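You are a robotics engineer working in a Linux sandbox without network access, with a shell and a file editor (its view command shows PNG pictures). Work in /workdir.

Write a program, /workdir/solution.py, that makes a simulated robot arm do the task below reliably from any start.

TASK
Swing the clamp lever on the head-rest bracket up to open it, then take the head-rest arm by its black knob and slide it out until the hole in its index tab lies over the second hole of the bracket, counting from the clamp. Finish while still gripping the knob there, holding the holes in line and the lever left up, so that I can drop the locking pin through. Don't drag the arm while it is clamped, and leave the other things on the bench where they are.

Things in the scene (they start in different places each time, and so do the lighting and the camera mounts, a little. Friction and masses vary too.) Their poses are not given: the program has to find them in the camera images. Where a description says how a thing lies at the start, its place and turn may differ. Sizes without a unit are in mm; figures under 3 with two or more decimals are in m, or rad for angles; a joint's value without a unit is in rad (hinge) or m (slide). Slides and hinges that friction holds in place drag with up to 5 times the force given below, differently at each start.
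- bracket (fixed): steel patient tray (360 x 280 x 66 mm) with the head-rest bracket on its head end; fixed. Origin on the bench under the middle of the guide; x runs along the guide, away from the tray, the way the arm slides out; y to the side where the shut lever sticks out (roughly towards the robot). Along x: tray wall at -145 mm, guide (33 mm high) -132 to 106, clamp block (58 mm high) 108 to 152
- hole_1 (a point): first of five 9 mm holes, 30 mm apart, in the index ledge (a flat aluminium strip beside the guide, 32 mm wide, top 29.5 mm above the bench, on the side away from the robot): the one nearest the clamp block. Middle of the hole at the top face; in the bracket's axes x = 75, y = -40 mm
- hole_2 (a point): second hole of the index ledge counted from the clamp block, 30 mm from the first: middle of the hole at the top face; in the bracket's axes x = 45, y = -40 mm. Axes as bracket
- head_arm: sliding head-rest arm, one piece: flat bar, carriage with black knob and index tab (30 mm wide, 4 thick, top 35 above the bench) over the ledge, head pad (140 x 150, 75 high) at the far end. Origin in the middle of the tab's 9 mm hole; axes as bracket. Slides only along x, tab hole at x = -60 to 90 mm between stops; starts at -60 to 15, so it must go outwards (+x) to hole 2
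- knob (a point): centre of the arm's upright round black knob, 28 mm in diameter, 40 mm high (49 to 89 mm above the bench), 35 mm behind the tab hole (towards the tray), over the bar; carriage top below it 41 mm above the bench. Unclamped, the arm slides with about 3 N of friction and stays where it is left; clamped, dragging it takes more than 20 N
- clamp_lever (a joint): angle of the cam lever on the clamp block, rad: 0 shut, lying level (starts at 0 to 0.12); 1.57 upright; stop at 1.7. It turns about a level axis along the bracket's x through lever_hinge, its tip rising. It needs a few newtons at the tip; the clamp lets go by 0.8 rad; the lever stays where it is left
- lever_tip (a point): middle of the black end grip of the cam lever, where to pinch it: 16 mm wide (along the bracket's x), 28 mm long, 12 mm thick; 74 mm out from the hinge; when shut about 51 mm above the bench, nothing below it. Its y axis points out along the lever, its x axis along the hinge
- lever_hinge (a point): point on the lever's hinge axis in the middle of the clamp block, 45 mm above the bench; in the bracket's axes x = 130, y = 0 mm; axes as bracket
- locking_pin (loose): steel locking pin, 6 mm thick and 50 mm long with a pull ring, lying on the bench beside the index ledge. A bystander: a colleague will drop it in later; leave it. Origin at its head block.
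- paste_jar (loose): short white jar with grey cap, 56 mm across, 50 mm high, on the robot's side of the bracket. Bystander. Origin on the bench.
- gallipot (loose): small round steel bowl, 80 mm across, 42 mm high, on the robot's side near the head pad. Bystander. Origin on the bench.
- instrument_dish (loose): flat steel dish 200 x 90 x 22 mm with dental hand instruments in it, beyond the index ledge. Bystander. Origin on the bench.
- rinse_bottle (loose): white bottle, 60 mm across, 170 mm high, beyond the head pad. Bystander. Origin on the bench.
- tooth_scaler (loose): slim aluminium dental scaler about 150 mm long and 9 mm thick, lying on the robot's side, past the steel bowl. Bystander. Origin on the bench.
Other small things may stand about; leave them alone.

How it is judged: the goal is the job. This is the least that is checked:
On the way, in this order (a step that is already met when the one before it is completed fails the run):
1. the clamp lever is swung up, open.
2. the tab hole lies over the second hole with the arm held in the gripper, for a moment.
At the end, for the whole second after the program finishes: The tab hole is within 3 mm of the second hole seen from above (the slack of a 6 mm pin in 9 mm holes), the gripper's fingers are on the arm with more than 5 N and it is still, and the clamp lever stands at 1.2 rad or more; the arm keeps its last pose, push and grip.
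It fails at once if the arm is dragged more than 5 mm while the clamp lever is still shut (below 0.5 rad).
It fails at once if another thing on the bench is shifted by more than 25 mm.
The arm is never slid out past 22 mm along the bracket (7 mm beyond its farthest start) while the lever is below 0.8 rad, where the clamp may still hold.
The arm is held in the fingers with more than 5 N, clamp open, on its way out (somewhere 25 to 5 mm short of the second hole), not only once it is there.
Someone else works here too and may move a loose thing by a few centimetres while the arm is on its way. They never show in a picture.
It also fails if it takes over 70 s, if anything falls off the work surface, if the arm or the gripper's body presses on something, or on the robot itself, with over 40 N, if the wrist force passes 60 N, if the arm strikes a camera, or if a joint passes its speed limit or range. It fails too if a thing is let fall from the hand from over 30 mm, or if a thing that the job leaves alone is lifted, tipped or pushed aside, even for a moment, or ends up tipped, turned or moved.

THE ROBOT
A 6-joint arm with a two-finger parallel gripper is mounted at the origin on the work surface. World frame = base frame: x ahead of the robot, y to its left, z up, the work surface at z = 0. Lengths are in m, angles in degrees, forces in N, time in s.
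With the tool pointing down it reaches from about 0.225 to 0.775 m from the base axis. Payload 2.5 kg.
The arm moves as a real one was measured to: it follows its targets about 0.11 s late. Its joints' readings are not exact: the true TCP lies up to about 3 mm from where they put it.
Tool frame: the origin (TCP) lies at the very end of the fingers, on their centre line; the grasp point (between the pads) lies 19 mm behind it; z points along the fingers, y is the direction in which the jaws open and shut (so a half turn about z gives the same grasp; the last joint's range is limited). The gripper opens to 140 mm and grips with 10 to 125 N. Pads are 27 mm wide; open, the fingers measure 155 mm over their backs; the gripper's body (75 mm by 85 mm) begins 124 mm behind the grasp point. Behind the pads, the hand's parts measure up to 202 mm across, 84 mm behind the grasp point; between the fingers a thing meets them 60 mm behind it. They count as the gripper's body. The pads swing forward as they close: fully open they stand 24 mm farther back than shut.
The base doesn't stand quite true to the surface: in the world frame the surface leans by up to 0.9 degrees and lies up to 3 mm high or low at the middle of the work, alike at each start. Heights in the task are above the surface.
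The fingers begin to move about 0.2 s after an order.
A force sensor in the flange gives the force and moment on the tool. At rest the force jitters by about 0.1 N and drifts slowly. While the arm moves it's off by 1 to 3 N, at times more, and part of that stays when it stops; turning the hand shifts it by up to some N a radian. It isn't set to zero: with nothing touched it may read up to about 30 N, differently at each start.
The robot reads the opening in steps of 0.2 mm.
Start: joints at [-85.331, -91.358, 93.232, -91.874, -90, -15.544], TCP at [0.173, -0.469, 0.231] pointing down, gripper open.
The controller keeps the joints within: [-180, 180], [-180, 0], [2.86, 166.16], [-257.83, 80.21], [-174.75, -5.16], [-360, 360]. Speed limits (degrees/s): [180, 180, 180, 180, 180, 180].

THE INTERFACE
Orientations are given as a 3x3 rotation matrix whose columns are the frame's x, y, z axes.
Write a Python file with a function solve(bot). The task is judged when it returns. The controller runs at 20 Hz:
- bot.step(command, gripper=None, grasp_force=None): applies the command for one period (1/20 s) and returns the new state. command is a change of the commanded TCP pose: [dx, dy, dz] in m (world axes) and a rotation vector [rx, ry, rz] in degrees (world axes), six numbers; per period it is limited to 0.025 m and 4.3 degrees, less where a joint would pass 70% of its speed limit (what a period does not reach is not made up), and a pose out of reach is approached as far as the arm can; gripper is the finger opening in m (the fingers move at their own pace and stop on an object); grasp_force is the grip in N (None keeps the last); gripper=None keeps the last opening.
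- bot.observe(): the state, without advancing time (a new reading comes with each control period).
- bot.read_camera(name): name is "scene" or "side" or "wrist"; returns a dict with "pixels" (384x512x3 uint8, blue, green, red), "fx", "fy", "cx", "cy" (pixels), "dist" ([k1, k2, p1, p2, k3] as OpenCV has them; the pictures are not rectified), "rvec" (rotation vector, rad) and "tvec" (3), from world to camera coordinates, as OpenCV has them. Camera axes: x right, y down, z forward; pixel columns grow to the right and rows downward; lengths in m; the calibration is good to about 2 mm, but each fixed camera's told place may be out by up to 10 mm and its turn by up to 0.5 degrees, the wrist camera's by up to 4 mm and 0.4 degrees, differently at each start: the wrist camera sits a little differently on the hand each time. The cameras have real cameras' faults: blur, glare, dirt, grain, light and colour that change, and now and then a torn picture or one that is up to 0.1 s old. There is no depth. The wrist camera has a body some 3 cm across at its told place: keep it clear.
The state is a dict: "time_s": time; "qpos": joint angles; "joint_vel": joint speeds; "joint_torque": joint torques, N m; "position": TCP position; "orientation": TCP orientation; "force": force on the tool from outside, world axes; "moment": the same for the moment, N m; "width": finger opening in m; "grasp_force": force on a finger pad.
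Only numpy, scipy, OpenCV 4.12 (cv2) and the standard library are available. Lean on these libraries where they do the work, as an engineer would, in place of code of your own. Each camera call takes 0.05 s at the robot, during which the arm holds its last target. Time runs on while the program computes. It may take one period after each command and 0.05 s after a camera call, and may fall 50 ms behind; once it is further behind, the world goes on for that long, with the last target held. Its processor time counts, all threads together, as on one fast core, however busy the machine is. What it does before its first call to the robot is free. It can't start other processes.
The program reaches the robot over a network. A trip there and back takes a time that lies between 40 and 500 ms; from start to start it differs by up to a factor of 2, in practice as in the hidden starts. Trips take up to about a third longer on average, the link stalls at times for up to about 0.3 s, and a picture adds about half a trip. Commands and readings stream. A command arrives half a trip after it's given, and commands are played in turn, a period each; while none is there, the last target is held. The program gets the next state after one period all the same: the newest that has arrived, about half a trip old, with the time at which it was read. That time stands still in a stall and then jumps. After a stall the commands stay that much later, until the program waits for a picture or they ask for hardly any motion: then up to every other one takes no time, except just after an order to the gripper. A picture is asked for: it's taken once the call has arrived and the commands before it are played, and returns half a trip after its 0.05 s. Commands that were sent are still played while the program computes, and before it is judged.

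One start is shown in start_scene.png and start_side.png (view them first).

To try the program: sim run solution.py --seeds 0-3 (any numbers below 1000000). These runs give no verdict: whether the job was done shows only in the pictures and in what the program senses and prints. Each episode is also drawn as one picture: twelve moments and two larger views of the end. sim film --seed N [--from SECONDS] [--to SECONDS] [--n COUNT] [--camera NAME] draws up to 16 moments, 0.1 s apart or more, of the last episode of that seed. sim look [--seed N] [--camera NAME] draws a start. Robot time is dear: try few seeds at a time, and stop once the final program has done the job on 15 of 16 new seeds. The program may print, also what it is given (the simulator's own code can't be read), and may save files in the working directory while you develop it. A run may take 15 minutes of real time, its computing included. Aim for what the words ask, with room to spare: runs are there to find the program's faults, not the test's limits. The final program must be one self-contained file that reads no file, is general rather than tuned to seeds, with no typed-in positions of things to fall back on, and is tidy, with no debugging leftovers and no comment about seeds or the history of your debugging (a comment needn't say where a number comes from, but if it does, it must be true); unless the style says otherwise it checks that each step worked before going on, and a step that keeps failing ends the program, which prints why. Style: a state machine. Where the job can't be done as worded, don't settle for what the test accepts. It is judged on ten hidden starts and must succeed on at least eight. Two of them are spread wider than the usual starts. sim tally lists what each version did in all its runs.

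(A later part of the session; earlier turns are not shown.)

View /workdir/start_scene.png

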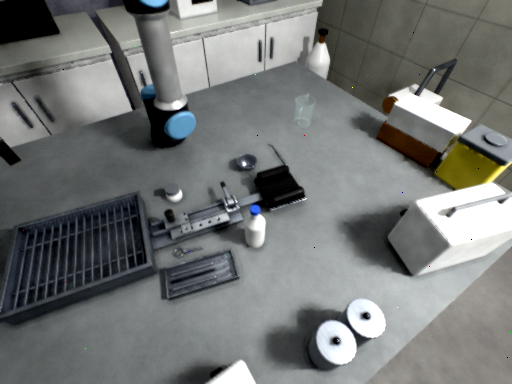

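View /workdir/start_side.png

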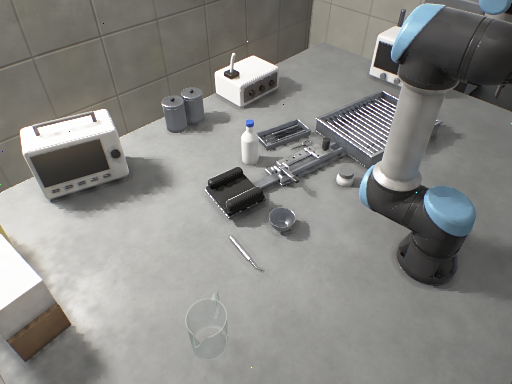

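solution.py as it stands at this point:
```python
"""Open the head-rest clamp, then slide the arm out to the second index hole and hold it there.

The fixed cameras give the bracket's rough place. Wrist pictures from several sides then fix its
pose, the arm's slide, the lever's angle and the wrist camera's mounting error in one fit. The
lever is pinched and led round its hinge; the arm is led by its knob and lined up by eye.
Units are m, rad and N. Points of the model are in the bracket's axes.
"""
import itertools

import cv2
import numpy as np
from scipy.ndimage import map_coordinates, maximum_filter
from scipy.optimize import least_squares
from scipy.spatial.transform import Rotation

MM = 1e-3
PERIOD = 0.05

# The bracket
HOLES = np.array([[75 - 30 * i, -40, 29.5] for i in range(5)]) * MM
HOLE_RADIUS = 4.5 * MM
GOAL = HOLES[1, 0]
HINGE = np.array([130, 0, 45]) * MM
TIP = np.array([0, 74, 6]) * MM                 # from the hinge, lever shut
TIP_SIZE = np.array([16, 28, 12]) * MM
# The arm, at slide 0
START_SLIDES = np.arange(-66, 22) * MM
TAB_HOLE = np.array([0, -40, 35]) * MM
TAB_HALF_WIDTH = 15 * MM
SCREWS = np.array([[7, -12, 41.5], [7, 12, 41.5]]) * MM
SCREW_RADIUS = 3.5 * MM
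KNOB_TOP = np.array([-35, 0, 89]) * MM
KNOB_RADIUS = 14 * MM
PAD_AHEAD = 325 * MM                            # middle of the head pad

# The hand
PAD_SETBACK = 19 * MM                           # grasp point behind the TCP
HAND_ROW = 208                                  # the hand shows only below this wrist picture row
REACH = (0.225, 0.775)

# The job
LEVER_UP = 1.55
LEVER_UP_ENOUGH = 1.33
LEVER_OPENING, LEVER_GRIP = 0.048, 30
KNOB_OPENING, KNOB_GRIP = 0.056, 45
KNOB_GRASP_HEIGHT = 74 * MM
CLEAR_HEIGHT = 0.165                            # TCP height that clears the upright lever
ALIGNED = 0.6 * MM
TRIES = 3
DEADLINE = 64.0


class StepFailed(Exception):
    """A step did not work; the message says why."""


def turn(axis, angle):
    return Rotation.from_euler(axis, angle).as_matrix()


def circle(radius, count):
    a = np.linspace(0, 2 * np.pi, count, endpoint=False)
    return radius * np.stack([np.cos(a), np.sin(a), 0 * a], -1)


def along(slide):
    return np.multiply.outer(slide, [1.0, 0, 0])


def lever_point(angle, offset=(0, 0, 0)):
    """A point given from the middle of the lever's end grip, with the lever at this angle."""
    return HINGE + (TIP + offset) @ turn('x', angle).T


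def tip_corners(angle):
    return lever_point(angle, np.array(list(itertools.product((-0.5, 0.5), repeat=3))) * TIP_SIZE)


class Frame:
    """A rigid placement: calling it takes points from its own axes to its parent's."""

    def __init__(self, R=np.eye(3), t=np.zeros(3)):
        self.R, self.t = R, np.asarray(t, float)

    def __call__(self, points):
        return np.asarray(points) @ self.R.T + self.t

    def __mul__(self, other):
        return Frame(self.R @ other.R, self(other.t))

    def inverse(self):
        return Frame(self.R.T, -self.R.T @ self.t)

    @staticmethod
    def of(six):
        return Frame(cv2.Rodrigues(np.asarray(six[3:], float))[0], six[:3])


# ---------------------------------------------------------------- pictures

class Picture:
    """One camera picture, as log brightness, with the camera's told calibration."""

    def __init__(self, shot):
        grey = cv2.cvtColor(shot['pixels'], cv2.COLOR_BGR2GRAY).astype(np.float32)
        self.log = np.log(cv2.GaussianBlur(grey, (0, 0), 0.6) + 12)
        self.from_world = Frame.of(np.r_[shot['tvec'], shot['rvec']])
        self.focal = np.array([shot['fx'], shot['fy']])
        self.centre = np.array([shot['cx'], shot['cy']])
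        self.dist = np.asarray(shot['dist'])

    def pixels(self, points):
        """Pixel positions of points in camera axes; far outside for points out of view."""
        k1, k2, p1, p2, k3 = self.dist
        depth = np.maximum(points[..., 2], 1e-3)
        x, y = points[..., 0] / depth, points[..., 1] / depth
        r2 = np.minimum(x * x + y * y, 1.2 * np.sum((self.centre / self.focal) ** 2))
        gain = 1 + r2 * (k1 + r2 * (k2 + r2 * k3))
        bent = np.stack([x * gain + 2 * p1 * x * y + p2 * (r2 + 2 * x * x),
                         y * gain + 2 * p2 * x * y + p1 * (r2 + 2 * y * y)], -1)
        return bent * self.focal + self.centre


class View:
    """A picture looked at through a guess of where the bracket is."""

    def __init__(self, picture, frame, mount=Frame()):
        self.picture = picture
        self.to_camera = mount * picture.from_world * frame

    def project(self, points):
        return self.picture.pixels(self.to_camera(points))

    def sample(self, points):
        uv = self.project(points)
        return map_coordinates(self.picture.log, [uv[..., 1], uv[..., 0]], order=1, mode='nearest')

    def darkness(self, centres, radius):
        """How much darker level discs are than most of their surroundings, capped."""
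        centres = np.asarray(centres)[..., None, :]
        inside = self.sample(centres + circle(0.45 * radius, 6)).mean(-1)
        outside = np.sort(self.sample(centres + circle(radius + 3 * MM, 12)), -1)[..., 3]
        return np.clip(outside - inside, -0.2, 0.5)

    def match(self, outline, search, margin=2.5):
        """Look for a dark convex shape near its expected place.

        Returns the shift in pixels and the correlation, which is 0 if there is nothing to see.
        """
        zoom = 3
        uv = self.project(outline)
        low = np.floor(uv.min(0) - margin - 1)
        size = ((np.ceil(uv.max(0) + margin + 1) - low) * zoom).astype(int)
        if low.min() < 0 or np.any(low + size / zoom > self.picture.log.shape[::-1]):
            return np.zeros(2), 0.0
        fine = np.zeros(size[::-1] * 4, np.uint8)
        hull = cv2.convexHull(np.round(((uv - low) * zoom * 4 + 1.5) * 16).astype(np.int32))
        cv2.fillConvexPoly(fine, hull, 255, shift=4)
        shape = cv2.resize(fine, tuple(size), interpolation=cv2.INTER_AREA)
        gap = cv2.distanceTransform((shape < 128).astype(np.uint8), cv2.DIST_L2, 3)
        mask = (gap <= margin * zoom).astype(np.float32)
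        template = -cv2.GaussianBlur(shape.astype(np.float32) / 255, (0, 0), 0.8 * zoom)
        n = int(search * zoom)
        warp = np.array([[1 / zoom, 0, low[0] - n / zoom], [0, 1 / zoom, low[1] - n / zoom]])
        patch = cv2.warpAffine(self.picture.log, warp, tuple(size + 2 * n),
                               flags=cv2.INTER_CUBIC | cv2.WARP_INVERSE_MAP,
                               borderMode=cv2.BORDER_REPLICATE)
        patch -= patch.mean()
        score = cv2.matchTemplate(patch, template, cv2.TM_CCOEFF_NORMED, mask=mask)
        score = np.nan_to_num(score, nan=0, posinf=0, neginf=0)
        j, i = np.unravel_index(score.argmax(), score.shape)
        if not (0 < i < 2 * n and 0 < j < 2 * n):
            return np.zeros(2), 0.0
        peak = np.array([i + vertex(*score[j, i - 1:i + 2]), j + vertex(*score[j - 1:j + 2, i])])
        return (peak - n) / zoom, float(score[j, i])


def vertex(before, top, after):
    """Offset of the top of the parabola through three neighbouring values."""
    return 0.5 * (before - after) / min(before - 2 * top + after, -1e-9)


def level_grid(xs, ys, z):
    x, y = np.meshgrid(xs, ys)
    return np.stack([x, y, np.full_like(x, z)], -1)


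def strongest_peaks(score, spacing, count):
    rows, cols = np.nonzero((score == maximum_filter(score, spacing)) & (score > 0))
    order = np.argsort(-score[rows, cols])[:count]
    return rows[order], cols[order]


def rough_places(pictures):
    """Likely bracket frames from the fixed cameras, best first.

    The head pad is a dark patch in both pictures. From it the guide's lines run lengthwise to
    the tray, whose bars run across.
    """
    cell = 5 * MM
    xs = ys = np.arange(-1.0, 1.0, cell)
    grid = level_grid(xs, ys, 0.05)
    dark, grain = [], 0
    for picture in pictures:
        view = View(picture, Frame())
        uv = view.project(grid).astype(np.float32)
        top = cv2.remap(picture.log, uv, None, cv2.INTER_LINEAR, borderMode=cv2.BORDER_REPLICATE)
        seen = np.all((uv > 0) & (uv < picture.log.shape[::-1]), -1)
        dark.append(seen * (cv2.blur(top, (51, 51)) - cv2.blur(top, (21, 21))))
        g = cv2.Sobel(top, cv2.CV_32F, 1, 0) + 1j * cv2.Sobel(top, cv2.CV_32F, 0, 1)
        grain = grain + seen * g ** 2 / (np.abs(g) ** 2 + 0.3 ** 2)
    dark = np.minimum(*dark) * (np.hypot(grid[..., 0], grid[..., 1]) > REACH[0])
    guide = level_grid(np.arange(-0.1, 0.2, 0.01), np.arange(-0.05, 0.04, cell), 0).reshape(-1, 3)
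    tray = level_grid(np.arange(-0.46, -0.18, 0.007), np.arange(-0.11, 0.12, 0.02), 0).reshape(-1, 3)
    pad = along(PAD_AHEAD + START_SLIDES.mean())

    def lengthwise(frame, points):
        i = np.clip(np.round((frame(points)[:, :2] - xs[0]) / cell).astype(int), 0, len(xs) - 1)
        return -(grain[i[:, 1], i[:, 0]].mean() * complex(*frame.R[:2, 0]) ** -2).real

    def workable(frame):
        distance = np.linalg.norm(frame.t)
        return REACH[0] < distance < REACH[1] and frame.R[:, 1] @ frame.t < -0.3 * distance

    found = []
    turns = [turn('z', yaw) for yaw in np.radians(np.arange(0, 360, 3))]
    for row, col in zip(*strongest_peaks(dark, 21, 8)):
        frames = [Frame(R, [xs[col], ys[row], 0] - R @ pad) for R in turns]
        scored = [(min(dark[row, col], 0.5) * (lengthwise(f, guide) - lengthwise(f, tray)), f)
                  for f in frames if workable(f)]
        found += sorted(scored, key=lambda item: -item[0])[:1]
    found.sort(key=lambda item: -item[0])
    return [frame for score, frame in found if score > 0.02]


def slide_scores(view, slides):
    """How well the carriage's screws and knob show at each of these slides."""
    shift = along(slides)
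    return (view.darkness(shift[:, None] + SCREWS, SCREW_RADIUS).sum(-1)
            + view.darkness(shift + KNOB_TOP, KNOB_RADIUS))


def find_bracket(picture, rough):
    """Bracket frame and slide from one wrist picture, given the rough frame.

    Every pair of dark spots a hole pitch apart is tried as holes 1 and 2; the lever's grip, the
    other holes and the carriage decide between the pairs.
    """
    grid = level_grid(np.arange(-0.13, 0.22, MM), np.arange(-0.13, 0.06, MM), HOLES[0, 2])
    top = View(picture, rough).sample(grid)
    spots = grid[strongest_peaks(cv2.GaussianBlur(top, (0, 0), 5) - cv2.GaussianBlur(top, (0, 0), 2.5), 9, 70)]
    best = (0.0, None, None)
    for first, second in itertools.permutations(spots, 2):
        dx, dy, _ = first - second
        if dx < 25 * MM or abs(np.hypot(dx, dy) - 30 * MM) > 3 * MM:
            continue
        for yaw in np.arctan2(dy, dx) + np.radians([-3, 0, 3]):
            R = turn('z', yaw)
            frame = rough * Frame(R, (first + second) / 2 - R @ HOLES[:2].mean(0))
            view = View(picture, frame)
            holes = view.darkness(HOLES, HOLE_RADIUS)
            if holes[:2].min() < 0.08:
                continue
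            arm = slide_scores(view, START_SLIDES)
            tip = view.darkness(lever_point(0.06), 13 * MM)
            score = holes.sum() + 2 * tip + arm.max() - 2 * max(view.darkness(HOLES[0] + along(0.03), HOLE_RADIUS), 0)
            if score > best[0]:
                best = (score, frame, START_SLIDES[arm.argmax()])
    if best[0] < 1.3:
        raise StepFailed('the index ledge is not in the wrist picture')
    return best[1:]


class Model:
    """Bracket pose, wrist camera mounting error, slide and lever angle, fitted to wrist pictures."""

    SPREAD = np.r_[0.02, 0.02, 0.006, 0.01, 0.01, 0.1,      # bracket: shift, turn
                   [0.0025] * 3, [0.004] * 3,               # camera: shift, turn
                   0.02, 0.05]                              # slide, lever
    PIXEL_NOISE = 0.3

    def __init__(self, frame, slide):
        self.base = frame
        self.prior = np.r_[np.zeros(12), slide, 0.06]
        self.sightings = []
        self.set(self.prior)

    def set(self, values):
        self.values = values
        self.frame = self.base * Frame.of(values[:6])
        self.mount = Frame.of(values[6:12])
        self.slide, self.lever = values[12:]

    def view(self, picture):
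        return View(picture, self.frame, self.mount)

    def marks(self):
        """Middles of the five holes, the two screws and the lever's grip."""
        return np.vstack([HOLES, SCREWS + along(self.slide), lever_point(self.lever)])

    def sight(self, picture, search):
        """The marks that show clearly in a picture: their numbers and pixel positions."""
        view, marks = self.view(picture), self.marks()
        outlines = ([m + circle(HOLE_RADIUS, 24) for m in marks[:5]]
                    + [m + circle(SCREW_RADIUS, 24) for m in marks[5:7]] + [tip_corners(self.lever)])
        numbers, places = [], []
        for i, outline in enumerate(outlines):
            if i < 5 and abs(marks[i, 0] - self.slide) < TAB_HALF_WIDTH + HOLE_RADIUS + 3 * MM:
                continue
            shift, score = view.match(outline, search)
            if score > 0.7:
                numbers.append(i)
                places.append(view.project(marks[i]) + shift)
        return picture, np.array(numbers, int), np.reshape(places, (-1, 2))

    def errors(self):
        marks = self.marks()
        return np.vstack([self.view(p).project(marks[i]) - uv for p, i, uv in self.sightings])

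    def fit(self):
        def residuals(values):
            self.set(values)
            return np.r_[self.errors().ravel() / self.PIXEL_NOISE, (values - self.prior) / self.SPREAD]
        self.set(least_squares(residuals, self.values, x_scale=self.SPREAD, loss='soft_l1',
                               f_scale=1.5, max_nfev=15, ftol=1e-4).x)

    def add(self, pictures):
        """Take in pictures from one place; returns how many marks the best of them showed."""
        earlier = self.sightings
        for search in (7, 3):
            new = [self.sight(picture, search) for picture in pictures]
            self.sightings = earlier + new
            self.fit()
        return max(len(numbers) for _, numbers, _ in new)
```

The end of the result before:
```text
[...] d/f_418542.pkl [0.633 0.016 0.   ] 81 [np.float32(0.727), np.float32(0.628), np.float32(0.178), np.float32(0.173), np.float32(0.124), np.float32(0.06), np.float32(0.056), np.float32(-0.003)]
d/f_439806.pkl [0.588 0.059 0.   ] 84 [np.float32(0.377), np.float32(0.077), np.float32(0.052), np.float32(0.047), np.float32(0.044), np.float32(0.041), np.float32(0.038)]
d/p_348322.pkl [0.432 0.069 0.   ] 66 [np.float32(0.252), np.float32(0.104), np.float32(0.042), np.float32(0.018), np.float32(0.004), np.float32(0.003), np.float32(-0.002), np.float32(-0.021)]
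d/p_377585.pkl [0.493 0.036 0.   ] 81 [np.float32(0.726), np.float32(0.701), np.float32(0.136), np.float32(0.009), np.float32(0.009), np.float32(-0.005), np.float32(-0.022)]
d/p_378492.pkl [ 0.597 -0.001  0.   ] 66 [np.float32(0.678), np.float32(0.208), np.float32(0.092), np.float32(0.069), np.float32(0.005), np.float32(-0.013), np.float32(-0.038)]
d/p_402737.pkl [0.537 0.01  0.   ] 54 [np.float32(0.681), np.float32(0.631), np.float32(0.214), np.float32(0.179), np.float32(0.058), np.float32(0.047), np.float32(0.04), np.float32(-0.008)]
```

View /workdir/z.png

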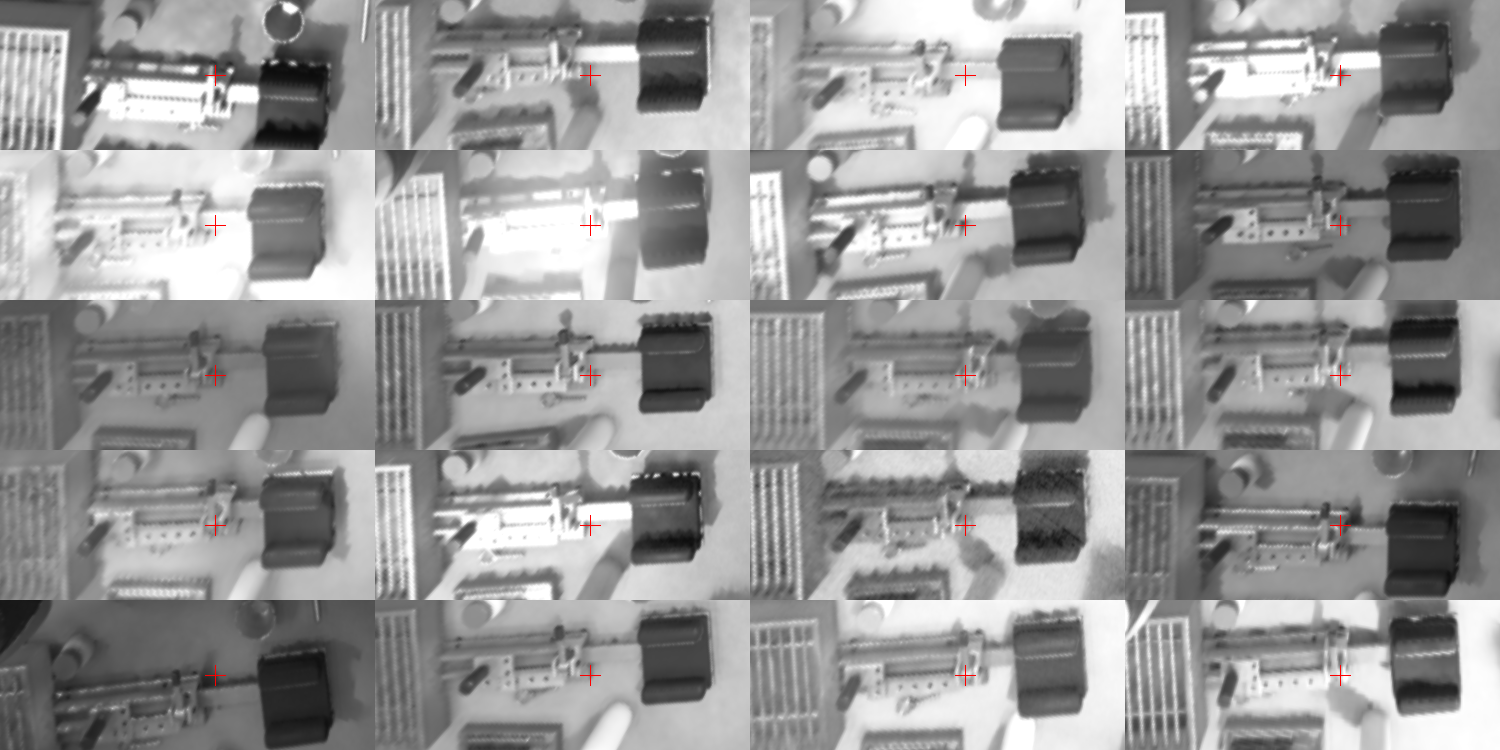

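```bash
cd /workdir; python3 - <<'E'
s=open('solution.py').read()
s=s.replace("PAD_AHEAD = 325 * MM ","PAD_AHEAD = 340 * MM ")
s=s.replace("HAND_ROW = 208                                  # the hand shows only below this wrist picture row\n",
"DOWN = np.array([[0, -1, 0], [-1, 0, 0], [0, 0, -1.0]])     # jaws along the guide, camera over the ledge\n")
s+='''
    def lever_in(self, picture):
        """The lever's angle in a picture, or None if its grip does not show."""
        view = self.view(picture)
        best = (0.6, None)
        for angle in np.arange(0, 1.75, 0.05):
            _, score = view.match(tip_corners(angle), 2.5)
            if score > best[0]:
                best = (score, angle)
        return best[1]

    def slide_in(self, picture, guess):
        """The arm's slide in a picture, read against the ledge's holes; None if they do not show."""
        view = self.view(picture)

        def seen_x(point, radius, search):
            shift, score = view.match(point + circle(radius, 24), search)
            per_metre = (view.project(point + np.eye(3)[:2] * MM) - view.project(point)) / MM
            return point[0] + np.linalg.solve(per_metre.T, shift)[0] if score > 0.7 else np.nan

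        near = guess + np.arange(-12, 13) * MM
        guess = near[view.darkness(along(near)[:, None] + SCREWS, SCREW_RADIUS).sum(-1).argmax()]
        open_holes = [h for h in HOLES if abs(h[0] - guess) > TAB_HALF_WIDTH + HOLE_RADIUS + 3 * MM]
        open_holes.sort(key=lambda h: abs(h[0] - guess))
        drift = np.array([seen_x(h, HOLE_RADIUS, 6) - h[0] for h in open_holes])
        slides = np.array([seen_x(s + along(guess), SCREW_RADIUS, 4) - s[0] for s in SCREWS])
        drift, slides = drift[np.isfinite(drift)][:3], slides[np.isfinite(slides)]
        if len(drift) < 2 or len(slides) < 1 or max(np.ptp(drift), np.ptp(slides)) > 2 * MM:
            return None
        return slides.mean() - np.median(drift)


# ---------------------------------------------------------------- motion

def ease(seconds):
    """Progress from 0 to 1, one value a period, starting and ending at rest."""
    return 0.5 - 0.5 * np.cos(np.linspace(0, np.pi, int(np.ceil(seconds / PERIOD)) + 1)[1:])


class Robot:
    """Keeps track of the commanded pose and moves it smoothly."""

    def __init__(self, bot):
        self.bot = bot
        self.state = bot.observe()
        self.target = self.pose()
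        self.force_zero = np.array(self.state['force'])

    def pose(self):
        return Frame(np.array(self.state['orientation']), self.state['position'])

    def force(self):
        return np.array(self.state['force']) - self.force_zero

    def step(self, target=None, **grip):
        target = target or self.target
        spin = Rotation.from_matrix(target.R @ self.target.R.T).as_rotvec(degrees=True)
        self.state = self.bot.step(np.r_[target.t - self.target.t, spin], **grip)
        self.target = target

    def move(self, goal, speed=0.3, force_limit=None, settle=True):
        """Move in a straight line without a load; with a force limit, stop on touching anything."""
        start = self.target
        spin = Rotation.from_matrix(goal.R @ start.R.T).as_rotvec()
        seconds = np.pi / 2 * max(np.linalg.norm(goal.t - start.t) / speed, np.linalg.norm(spin) / 1.3, 0.3)
        for u in ease(seconds):
            self.step(Frame(Rotation.from_rotvec(u * spin).as_matrix() @ start.R,
                            start.t + u * (goal.t - start.t)))
            if force_limit and np.linalg.norm(self.force()) > force_limit:
                self.move(start)
                raise StepFailed('the hand touched something on its way')
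        if settle:
            self.settle()
            if np.linalg.norm(self.pose().t - goal.t) > 3 * MM:
                self.target = self.pose()
                raise StepFailed('the hand did not get to where it was sent')

    def settle(self):
        """Wait until the commands on their way are played and the arm is at rest."""
        for count in range(40):
            self.step()
            arrived = np.linalg.norm(self.pose().t - self.target.t) < 0.5 * MM or count > 20
            if count >= 3 and arrived and np.abs(self.state['joint_vel']).max() < 0.4:
                return

    def zero_force(self):
        self.force_zero = np.array(self.state['force'])

    def wait_for_fingers(self, done):
        """Wait until the fingers stand still with the condition met; says whether they did."""
        widths = []
        for _ in range(70):
            self.step()
            widths.append(self.state['width'])
            if len(widths) > 3 and np.ptp(widths[-4:]) < 0.5 * MM and done():
                return True
        return False

    def open(self, width):
        self.step(gripper=width)
        if not self.wait_for_fingers(lambda: abs(self.state['width'] - width) < 3 * MM):
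            raise StepFailed('the fingers did not open')

    def grip(self, width, force):
        """Close on a thing of this width."""
        self.step(gripper=0.0, grasp_force=force)
        self.wait_for_fingers(lambda: self.state['grasp_force'] > 0.5 * force or self.state['width'] < width / 2)
        if not self.holds(width):
            raise StepFailed(f'the fingers closed to {self.state["width"] / MM:.1f} mm, '
                             f'not on a thing of {width / MM:.0f} mm')

    def holds(self, width):
        return abs(self.state['width'] - width) < 4 * MM and self.state['grasp_force'] > 6

    def lead(self, path, width, force_limit):
        """Lead a gripped thing along (pose, direction of travel) pairs, giving way across them.

        Returns how far the hand has given way.
        """
        give = np.zeros(3)
        for pose, travel in path:
            force = self.force()
            if np.linalg.norm(force) > force_limit:
                raise StepFailed(f'it takes more than {force_limit} N')
            if not self.holds(width):
                raise StepFailed('it slipped from the fingers')
            across = force - travel * (force @ travel)
            size = np.linalg.norm(across)
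            if size > 2.5:
                give += across / size * min((size - 2.5) * 0.01 * MM, 0.2 * MM)
            self.step(Frame(pose.R, pose.t + give))
        return give

    def pictures(self, camera, count):
        pictures = [Picture(self.bot.read_camera(camera)) for _ in range(count)]
        self.state = self.bot.observe()
        return pictures


# ---------------------------------------------------------------- the job

def hand(frame, tcp, R=np.eye(3)):
    """World pose of the hand with its TCP at a point of the bracket, turned by R from DOWN."""
    return frame * Frame(R @ DOWN, tcp)


def grasp(frame, point):
    return hand(frame, point - [0, 0, PAD_SETBACK])


class Job:
    """The state machine. Each state does a step, checks it and returns the next state."""

    def __init__(self, bot):
        self.robot = Robot(bot)
        self.places = []
        self.model = None
        self.slide = self.lever = None

    def run(self):
        retry_from = {self.locate: self.locate, self.survey: self.locate,
                      self.grip_lever: self.check_lever, self.swing_lever: self.check_lever,
                      self.check_lever: self.check_lever, self.grip_knob: self.check_lever,
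                      self.slide_out: self.check_lever, self.align: self.align}
        failures = dict.fromkeys(retry_from, 0)
        state = self.locate
        while state:
            if self.robot.state['time_s'] > DEADLINE:
                print(f'Stopped before {state.__name__}: out of time.')
                return
            try:
                state = state()
            except StepFailed as why:
                failures[state] += 1
                print(f'{state.__name__} failed: {why}')
                if failures[state] == TRIES:
                    print(f'Stopped: {state.__name__} failed {TRIES} times.')
                    return
                state = retry_from[state]
        print(f'Holding the tab hole {abs(self.slide - GOAL) / MM:.1f} mm from hole 2, '
              f'lever up at {self.lever:.2f} rad. The pin can go in.')

    def locate(self):
        """Find the bracket's rough place in the fixed cameras."""
        if not self.places:
            self.places = rough_places(self.robot.pictures('scene', 1) + self.robot.pictures('side', 1))
        if not self.places:
            raise StepFailed('the fixed cameras do not show the bracket')
        return self.survey

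    def survey(self):
        """Measure the bracket from above, then with the hand turned and tilted."""
        robot, rough = self.robot, self.places.pop(0)
        robot.move(hand(rough, [0.03, 0.07, 0.21]), speed=0.4)
        pictures = robot.pictures('wrist', 2)
        try:
            model = Model(*find_bracket(pictures[0], rough))
        except StepFailed:
            model = Model(*find_bracket(pictures[1], rough))
        counts = [model.add(pictures)]
        for tcp, R in (([0.11, 0.0, 0.2], turn('z', -1.3)), ([0.04, -0.01, 0.18], turn('x', -0.4))):
            robot.move(hand(model.frame, tcp, R))
            counts.append(model.add(robot.pictures('wrist', 2)))
        if sorted(counts)[1] < 4 or np.median(np.abs(model.errors())) > 0.5:
            raise StepFailed('the wrist pictures do not agree with the bracket')
        robot.step(gripper=LEVER_OPENING)
        robot.move(hand(model.frame, [0.1, 0.09, 0.125]))
        model.add(robot.pictures('wrist', 2))
        self.model, self.slide, self.lever = model, model.slide, np.clip(model.lever, 0, 0.12)
        return self.grip_lever

    def grip_lever(self):
        robot, frame, tip = self.robot, self.model.frame, lever_point(self.lever)
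        robot.move(grasp(frame, tip + [0, 0, 0.05]))
        robot.open(LEVER_OPENING)
        robot.zero_force()
        robot.move(grasp(frame, tip), speed=0.08, force_limit=12)
        robot.zero_force()
        robot.grip(TIP_SIZE[0], LEVER_GRIP)
        return self.swing_lever

    def swing_lever(self):
        """Lead the lever's grip round the hinge; it pivots between the pads."""
        frame, sweep = self.model.frame, LEVER_UP - self.lever
        angles = self.lever + sweep * ease(1.0 + 2.2 * sweep)
        path = [(grasp(frame, lever_point(a)), frame.R @ turn('x', a)[:, 2]) for a in angles]
        self.robot.lead(path, TIP_SIZE[0], force_limit=42)
        self.robot.settle()
        return self.check_lever

    def check_lever(self):
        """Let go, rise, and see where the lever and the arm stand."""
        robot, frame = self.robot, self.model.frame
        robot.open(max(LEVER_OPENING, robot.state['width'] + 0.02 * (robot.state['grasp_force'] > 1)))
        x, y, z = frame.inverse()(robot.target.t)
        robot.move(hand(frame, [x, y, max(z, CLEAR_HEIGHT)]), speed=0.2, settle=False)
        robot.step(gripper=KNOB_OPENING)
        robot.move(hand(frame, [0.07, 0.06, CLEAR_HEIGHT]))
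        pictures = robot.pictures('wrist', 2)
        angles = [a for a in map(self.model.lever_in, pictures) if a is not None]
        slides = [s for s in (self.model.slide_in(p, self.slide) for p in pictures) if s is not None]
        if not angles:
            raise StepFailed('the lever does not show')
        self.lever = min(angles)
        if slides:
            self.slide = np.mean(slides)
        return self.grip_knob if self.lever > LEVER_UP_ENOUGH else self.grip_lever

    def grip_knob(self):
        robot, frame = self.robot, self.model.frame
        knob = np.r_[KNOB_TOP[:2], KNOB_GRASP_HEIGHT] + along(self.slide)
        robot.move(grasp(frame, knob + [0, 0, 0.06]))
        robot.open(KNOB_OPENING)
        robot.zero_force()
        robot.move(grasp(frame, knob), speed=0.08, force_limit=12)
        robot.zero_force()
        robot.grip(2 * KNOB_RADIUS, KNOB_GRIP)
        return self.slide_out

    def slide_out(self):
        """Lead the arm to just short of the second hole."""
        self.push(GOAL - 3 * MM - self.slide)
        return self.align

    def align(self):
        """Read the tab against the holes and correct until they are in line."""
        for _ in range(5):
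            slides = [self.model.slide_in(p, self.slide) for p in self.robot.pictures('wrist', 2)]
            if None in slides or np.ptp(slides) > 0.5 * MM:
                raise StepFailed('the carriage and the holes do not show clearly')
            self.slide = np.mean(slides)
            if abs(GOAL - self.slide) < ALIGNED and self.robot.holds(2 * KNOB_RADIUS):
                return None
            self.push(GOAL - self.slide)
        raise StepFailed(f'the tab hole stays {abs(GOAL - self.slide) / MM:.1f} mm from hole 2')

    def push(self, distance):
        robot, start, travel = self.robot, self.robot.target, self.model.frame.R[:, 0]
        path = [(Frame(start.R, start.t + u * distance * travel), travel)
                for u in ease(0.6 + abs(distance) / 0.035)]
        try:
            robot.lead(path, 2 * KNOB_RADIUS, force_limit=35)
        finally:
            robot.settle()
            self.slide += (robot.target.t - start.t) @ travel


def solve(bot):
    Job(bot).run()
'''
open('solution.py','w').write(s)
E
cat > wrap.txt <<'E'

import pickle, sys
np.set_printoptions(precision=2,suppress=True,linewidth=160)
class Rec:
    def __init__(s,b): s.b=b; s.shots=[]; s.log=[]; s.phase=''; s.job=None
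    def observe(s): return s.b.observe()
    def step(s,*a,**k):
        st=s.b.step(*a,**k); s.log.append((s.phase,st,s.job.robot.target.t,s.job.robot.force_zero)); return st
    def read_camera(s,n):
        c=s.b.read_camera(n); c['phase']=s.phase; s.shots.append(c); return c
def solve(bot):
    r=Rec(bot)
    def wrap(n):
        f=getattr(Job,n)
        def g(self):
            r.phase=n
            try: return f(self)
            finally:
                ph=[l for l in r.log if l[0]==n]; st=self.robot.state
                print('%-11s t=%.1f slide=%s lever=%s w=%.1f g=%.0f maxF=%.1f'%(n,st['time_s'],self.slide and round(self.slide*1e3,2),self.lever and round(self.lever,3),st['width']*1e3,st['grasp_force'],max([np.linalg.norm(l[1]['force']-l[3]) for l in ph]+[0])), self.robot.force()@self.model.frame.R if self.model else '')
                if n=='survey' and self.model: m=self.model; print('  ',m.frame.t*1e3,m.values[3:]*1e3,[len(i) for _,i,_ in m.sightings],np.abs(m.errors()).max().round(2))
        g.__name__=n; setattr(Job,n,g)
    for n in 'locate survey grip_lever swing_lever check_lever grip_knob slide_out align'.split(): wrap(n)
    j=r.job=Job(r)
    try: j.run()
    finally:
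        m=j.model; name='d/r_%d.pkl'%int(abs(r.shots[0]['tvec'][0])*1e6); print(name)
        pickle.dump(dict(shots=r.shots,log=r.log,model=m and (m.frame.R,m.frame.t,m.mount.R,m.mount.t,m.slide,m.lever)),open(name,'wb'))
E
cat solution.py wrap.txt > dev.py; sim run dev.py --seeds 0-1
```

```text
seed 0: ran (30.62 s, 0.62 s of it while the program computed)
  peaks (forces smoothed over 0.04 s; joint_speed as a share of its limit): {'wrist_N': 15.48, 'joint_speed': 0.45}
  printed:
    locate      t=0.4 slide=None lever=None w=140.0 g=0 maxF=0.0 
    survey      t=10.3 slide=1.82 lever=0.081 w=48.1 g=0 maxF=7.3 [-3.03  4.71  0.26]
       [468.63  -6.8    0.22] [11.22 -2.1  23.28  1.01  0.53 -1.22 -3.11 -3.35 -2.42  1.82 81.11] [6, 6, 6, 6, 6, 6, 6, 6] 0.26
    grip_lever  t=13.4 slide=1.82 lever=0.081 w=14.6 g=34 maxF=7.9 [1.98 0.78 1.1 ]
    swing_lever t=18.7 slide=1.82 lever=0.081 w=14.6 g=35 maxF=16.1 [ 0.43 10.08  4.69]
    check_lever t=21.4 slide=1.77 lever=1.45 w=56.0 g=0 maxF=11.2 [ 0.21  0.2  -0.38]
    grip_knob   t=25.0 slide=1.77 lever=1.45 w=26.1 g=45 maxF=7.5 [1.18 2.79 4.91]
    slide_out   t=27.1 slide=42.0 lever=1.45 w=26.1 g=45 maxF=6.6 [-2.96 -0.88 -2.12]
    align       t=29.3 slide=45.08 lever=1.45 w=26.1 g=44 maxF=4.0 [-2.6  -1.58 -2.49]
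    Holding the tab hole 0.1 mm from hole 2, lever up at 1.45 rad. The pin can go in.
    d/r_377585.pkl
seed 1: ran (32.32 s, 0.7 s of it while the program computed)
  peaks (forces smoothed over 0.04 s; joint_speed as a share of its limit): {'wrist_N': 16.23, 'joint_speed': 0.48}
  printed:
    locate      t=0.5 slide=None lever=None w=140.0 g=0 maxF=0.0 
    survey      t=10.6 slide=-35.82 lever=0.059 w=48.1 g=0 maxF=6.7 [ 3.78 -2.53  0.23]
       [547.5  -62.09   0.94] [  2.13  -3.03  22.8   -3.01   0.08  -0.66  -2.21  -0.55  -3.14 -35.82  59.07] [6, 6, 6, 6, 6, 6, 6, 6] 0.31
    grip_lever  t=13.9 slide=-35.82 lever=0.059 w=14.6 g=34 maxF=10.3 [2.83 0.83 1.18]
    swing_lever t=19.3 slide=-35.82 lever=0.059 w=14.6 g=35 maxF=16.3 [-0.81  9.81  6.11]
    check_lever t=22.0 slide=-36.03 lever=1.45 w=56.0 g=0 maxF=12.0 [ 0.41 -0.6  -0.33]
    grip_knob   t=25.8 slide=-36.03 lever=1.45 w=26.1 g=45 maxF=8.8 [1.76 1.56 3.47]
    slide_out   t=28.9 slide=42.0 lever=1.45 w=26.1 g=45 maxF=7.3 [-3.01 -1.17 -2.8 ]
    align       t=30.9 slide=44.8 lever=1.45 w=26.1 g=45 maxF=4.2 [-2.19 -1.09 -2.57]
    Holding the tab hole 0.2 mm from hole 2, lever up at 1.45 rad. The pin can go in.
    d/r_397769.pkl
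seed 0 drawn, picture: /workdir/pics/film_23_0.png
seed 1 drawn, picture: /workdir/pics/film_23_1.png
2 run
```

View /workdir/pics/film_23_1.png

```bash
cd /workdir; cat > v.py <<'E'
import pickle,sys
from solution import *
np.set_printoptions(precision=1,suppress=True,linewidth=160)
rows=[]
for f in sys.argv[1:]:
    d=pickle.load(open(f,'rb')); w=[c for c in d['shots'][2:]]
    rows.append(cv2.hconcat([w[i]['pixels'] for i in (0,2,4)])); rows.append(cv2.hconcat([w[i]['pixels'] for i in (6,8,-1)]))
F=Frame(*d['model'][:2])
for ph,st,t,z in [l for l in d['log'] if l[0] in('swing_lever','slide_out')][::5]:
    print(ph,round(st['time_s'],2),F.inverse()(st['position'])*1e3,(st['force']-z)@F.R,round(st['width']*1e3,1))
cv2.imwrite('z.png',cv2.vconcat(rows))
E
python3 v.py d/r_377585.pkl d/r_397769.pkl
```

View /workdir/z.png

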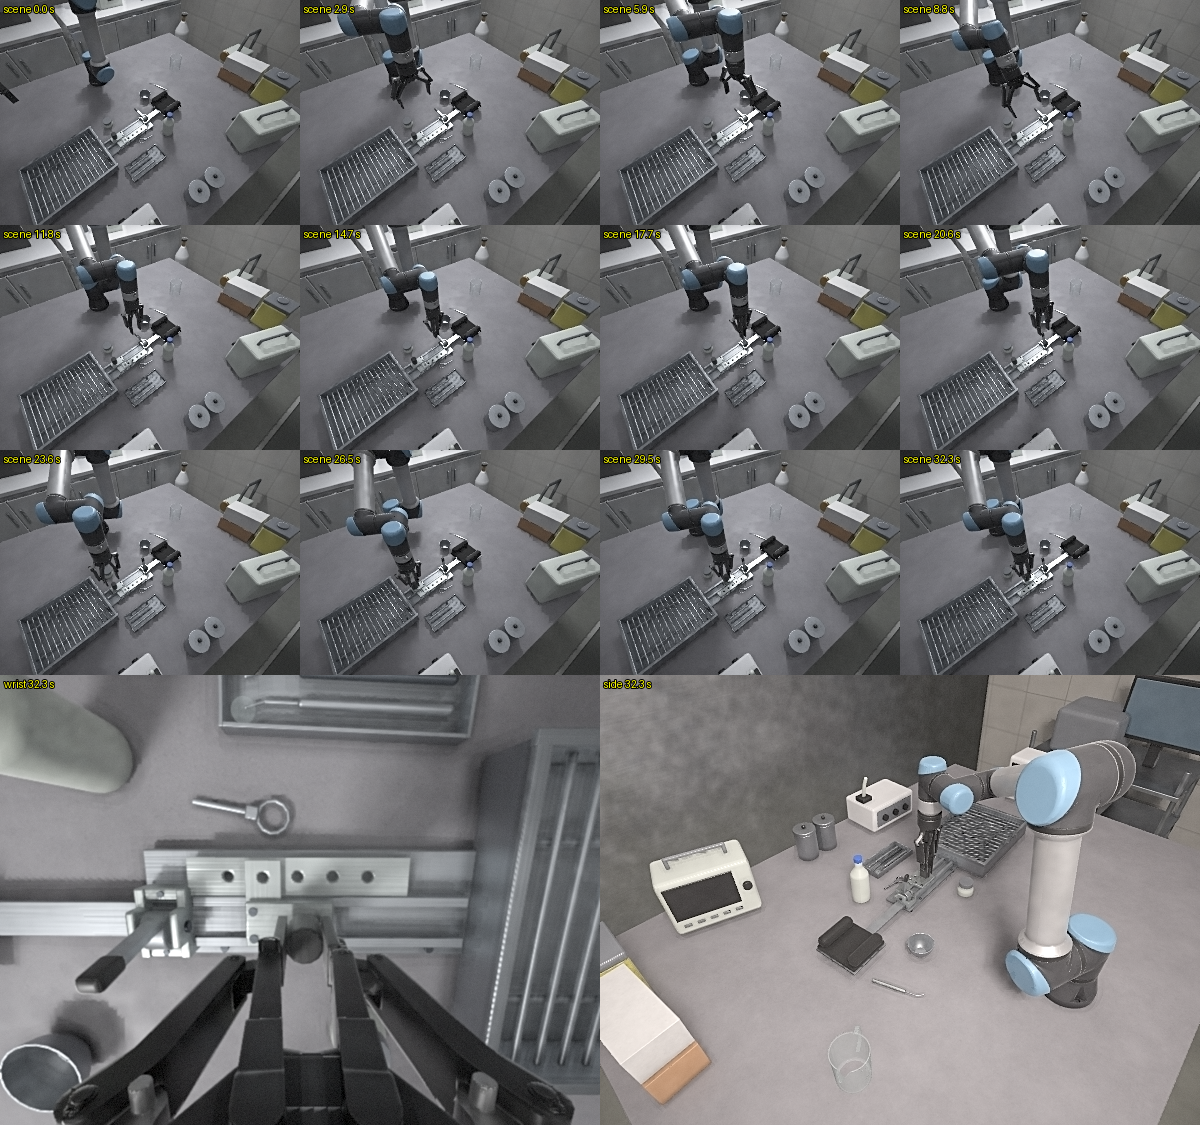

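```text
swing_lever 13.95 [130.3  73.6  36.4] [2.9 1.  1.2] 14.6
swing_lever 14.21 [130.3  73.6  36.4] [ 2.8 -0.2 -1.5] 14.6
swing_lever 14.45 [130.4  73.5  37.2] [  2.4  -4.5 -11.5] 14.6
swing_lever 14.71 [130.4  73.1  40.1] [  2.   -5.9 -14.1] 14.6
swing_lever 14.95 [130.5  72.2  44.3] [  1.3  -1.7 -13.8] 14.6
swing_lever 15.2 [130.6  70.5  50. ] [  0.7   1.8 -13.1] 14.6
swing_lever 15.46 [130.6  67.7  57. ] [  0.7   5.6 -10.2] 14.6
swing_lever 15.71 [130.6  63.6  64.6] [ 1.6  9.5 -8.2] 14.6
swing_lever 15.96 [130.6  58.2  72.3] [ 1.8 12.5 -3.8] 14.6
swing_lever 16.2 [130.6  51.7  79.4] [ 2.2 14.9 -0.6] 14.6
swing_lever 16.46 [130.6  43.6  86.3] [ 2.3 15.   2.2] 14.6
swing_lever 16.7 [130.6  35.4  91.7] [ 1.9 15.2  4.9] 14.6
swing_lever 16.96 [130.6  26.5  96.1] [ 1.7 14.   7.6] 14.6
swing_lever 17.2 [130.6  18.5  99.1] [ 2.2 13.1  7.9] 14.6
swing_lever 17.45 [130.7  11.1 101. ] [ 1.6 12.   9.7] 14.6
swing_lever 17.7 [130.7   4.9 102.1] [ 1.8 11.2  9.3] 14.6
swing_lever 17.96 [130.7   0.3 102.6] [ 1.1 10.7  9.2] 14.6
swing_lever 18.21 [130.7  -2.4 102.9] [-0.2  9.9  7.8] 14.6
swing_lever 18.45 [130.7  -3.3 102.9] [-0.3 10.2  6.1] 14.6
swing_lever 18.71 [130.7  -3.3 103. ] [-0.7 10.1  6. ] 14.6
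swing_lever 18.96 [130.7  -3.3 102.9] [-0.7  9.8  5.9] 14.6
swing_lever 19.21 [130.7  -3.3 103. ] [-0.5 10.   5.9] 14.6
slide_out 25.97 [-71.1  -0.   55.2] [1.8 1.4 3.5] 26.1
slide_out 26.22 [-70.9  -0.   55.3] [-2.2  0.1  0.6] 26.1
slide_out 26.46 [-67.9  -0.   55.2] [-3.1  0.1 -0.4] 26.1
slide_out 26.71 [-62.1  -0.   55.2] [-3.3  0.  -1.1] 26.1
slide_out 26.97 [-53.8  -0.1  55.1] [-3.4 -1.1 -3.3] 26.1
slide_out 27.21 [-44.4  -0.1  55. ] [-3.7 -2.8 -4.6] 26.1
slide_out 27.47 [-33.5  -0.2  54.9] [-3.9 -2.5 -5.6] 26.1
slide_out 27.72 [-22.9  -0.2  54.8] [-2.9 -2.6 -4.5] 26.1
slide_out 27.97 [-13.   -0.3  54.7] [-2.9 -2.3 -4.1] 26.1
slide_out 28.22 [-4.5 -0.3 54.6] [-2.6 -2.6 -4. ] 26.1
slide_out 28.47 [ 1.8 -0.4 54.6] [-3.6 -2.1 -2.7] 26.1
slide_out 28.72 [ 5.6 -0.4 54.5] [-3.  -1.2 -2.8] 26.1
```

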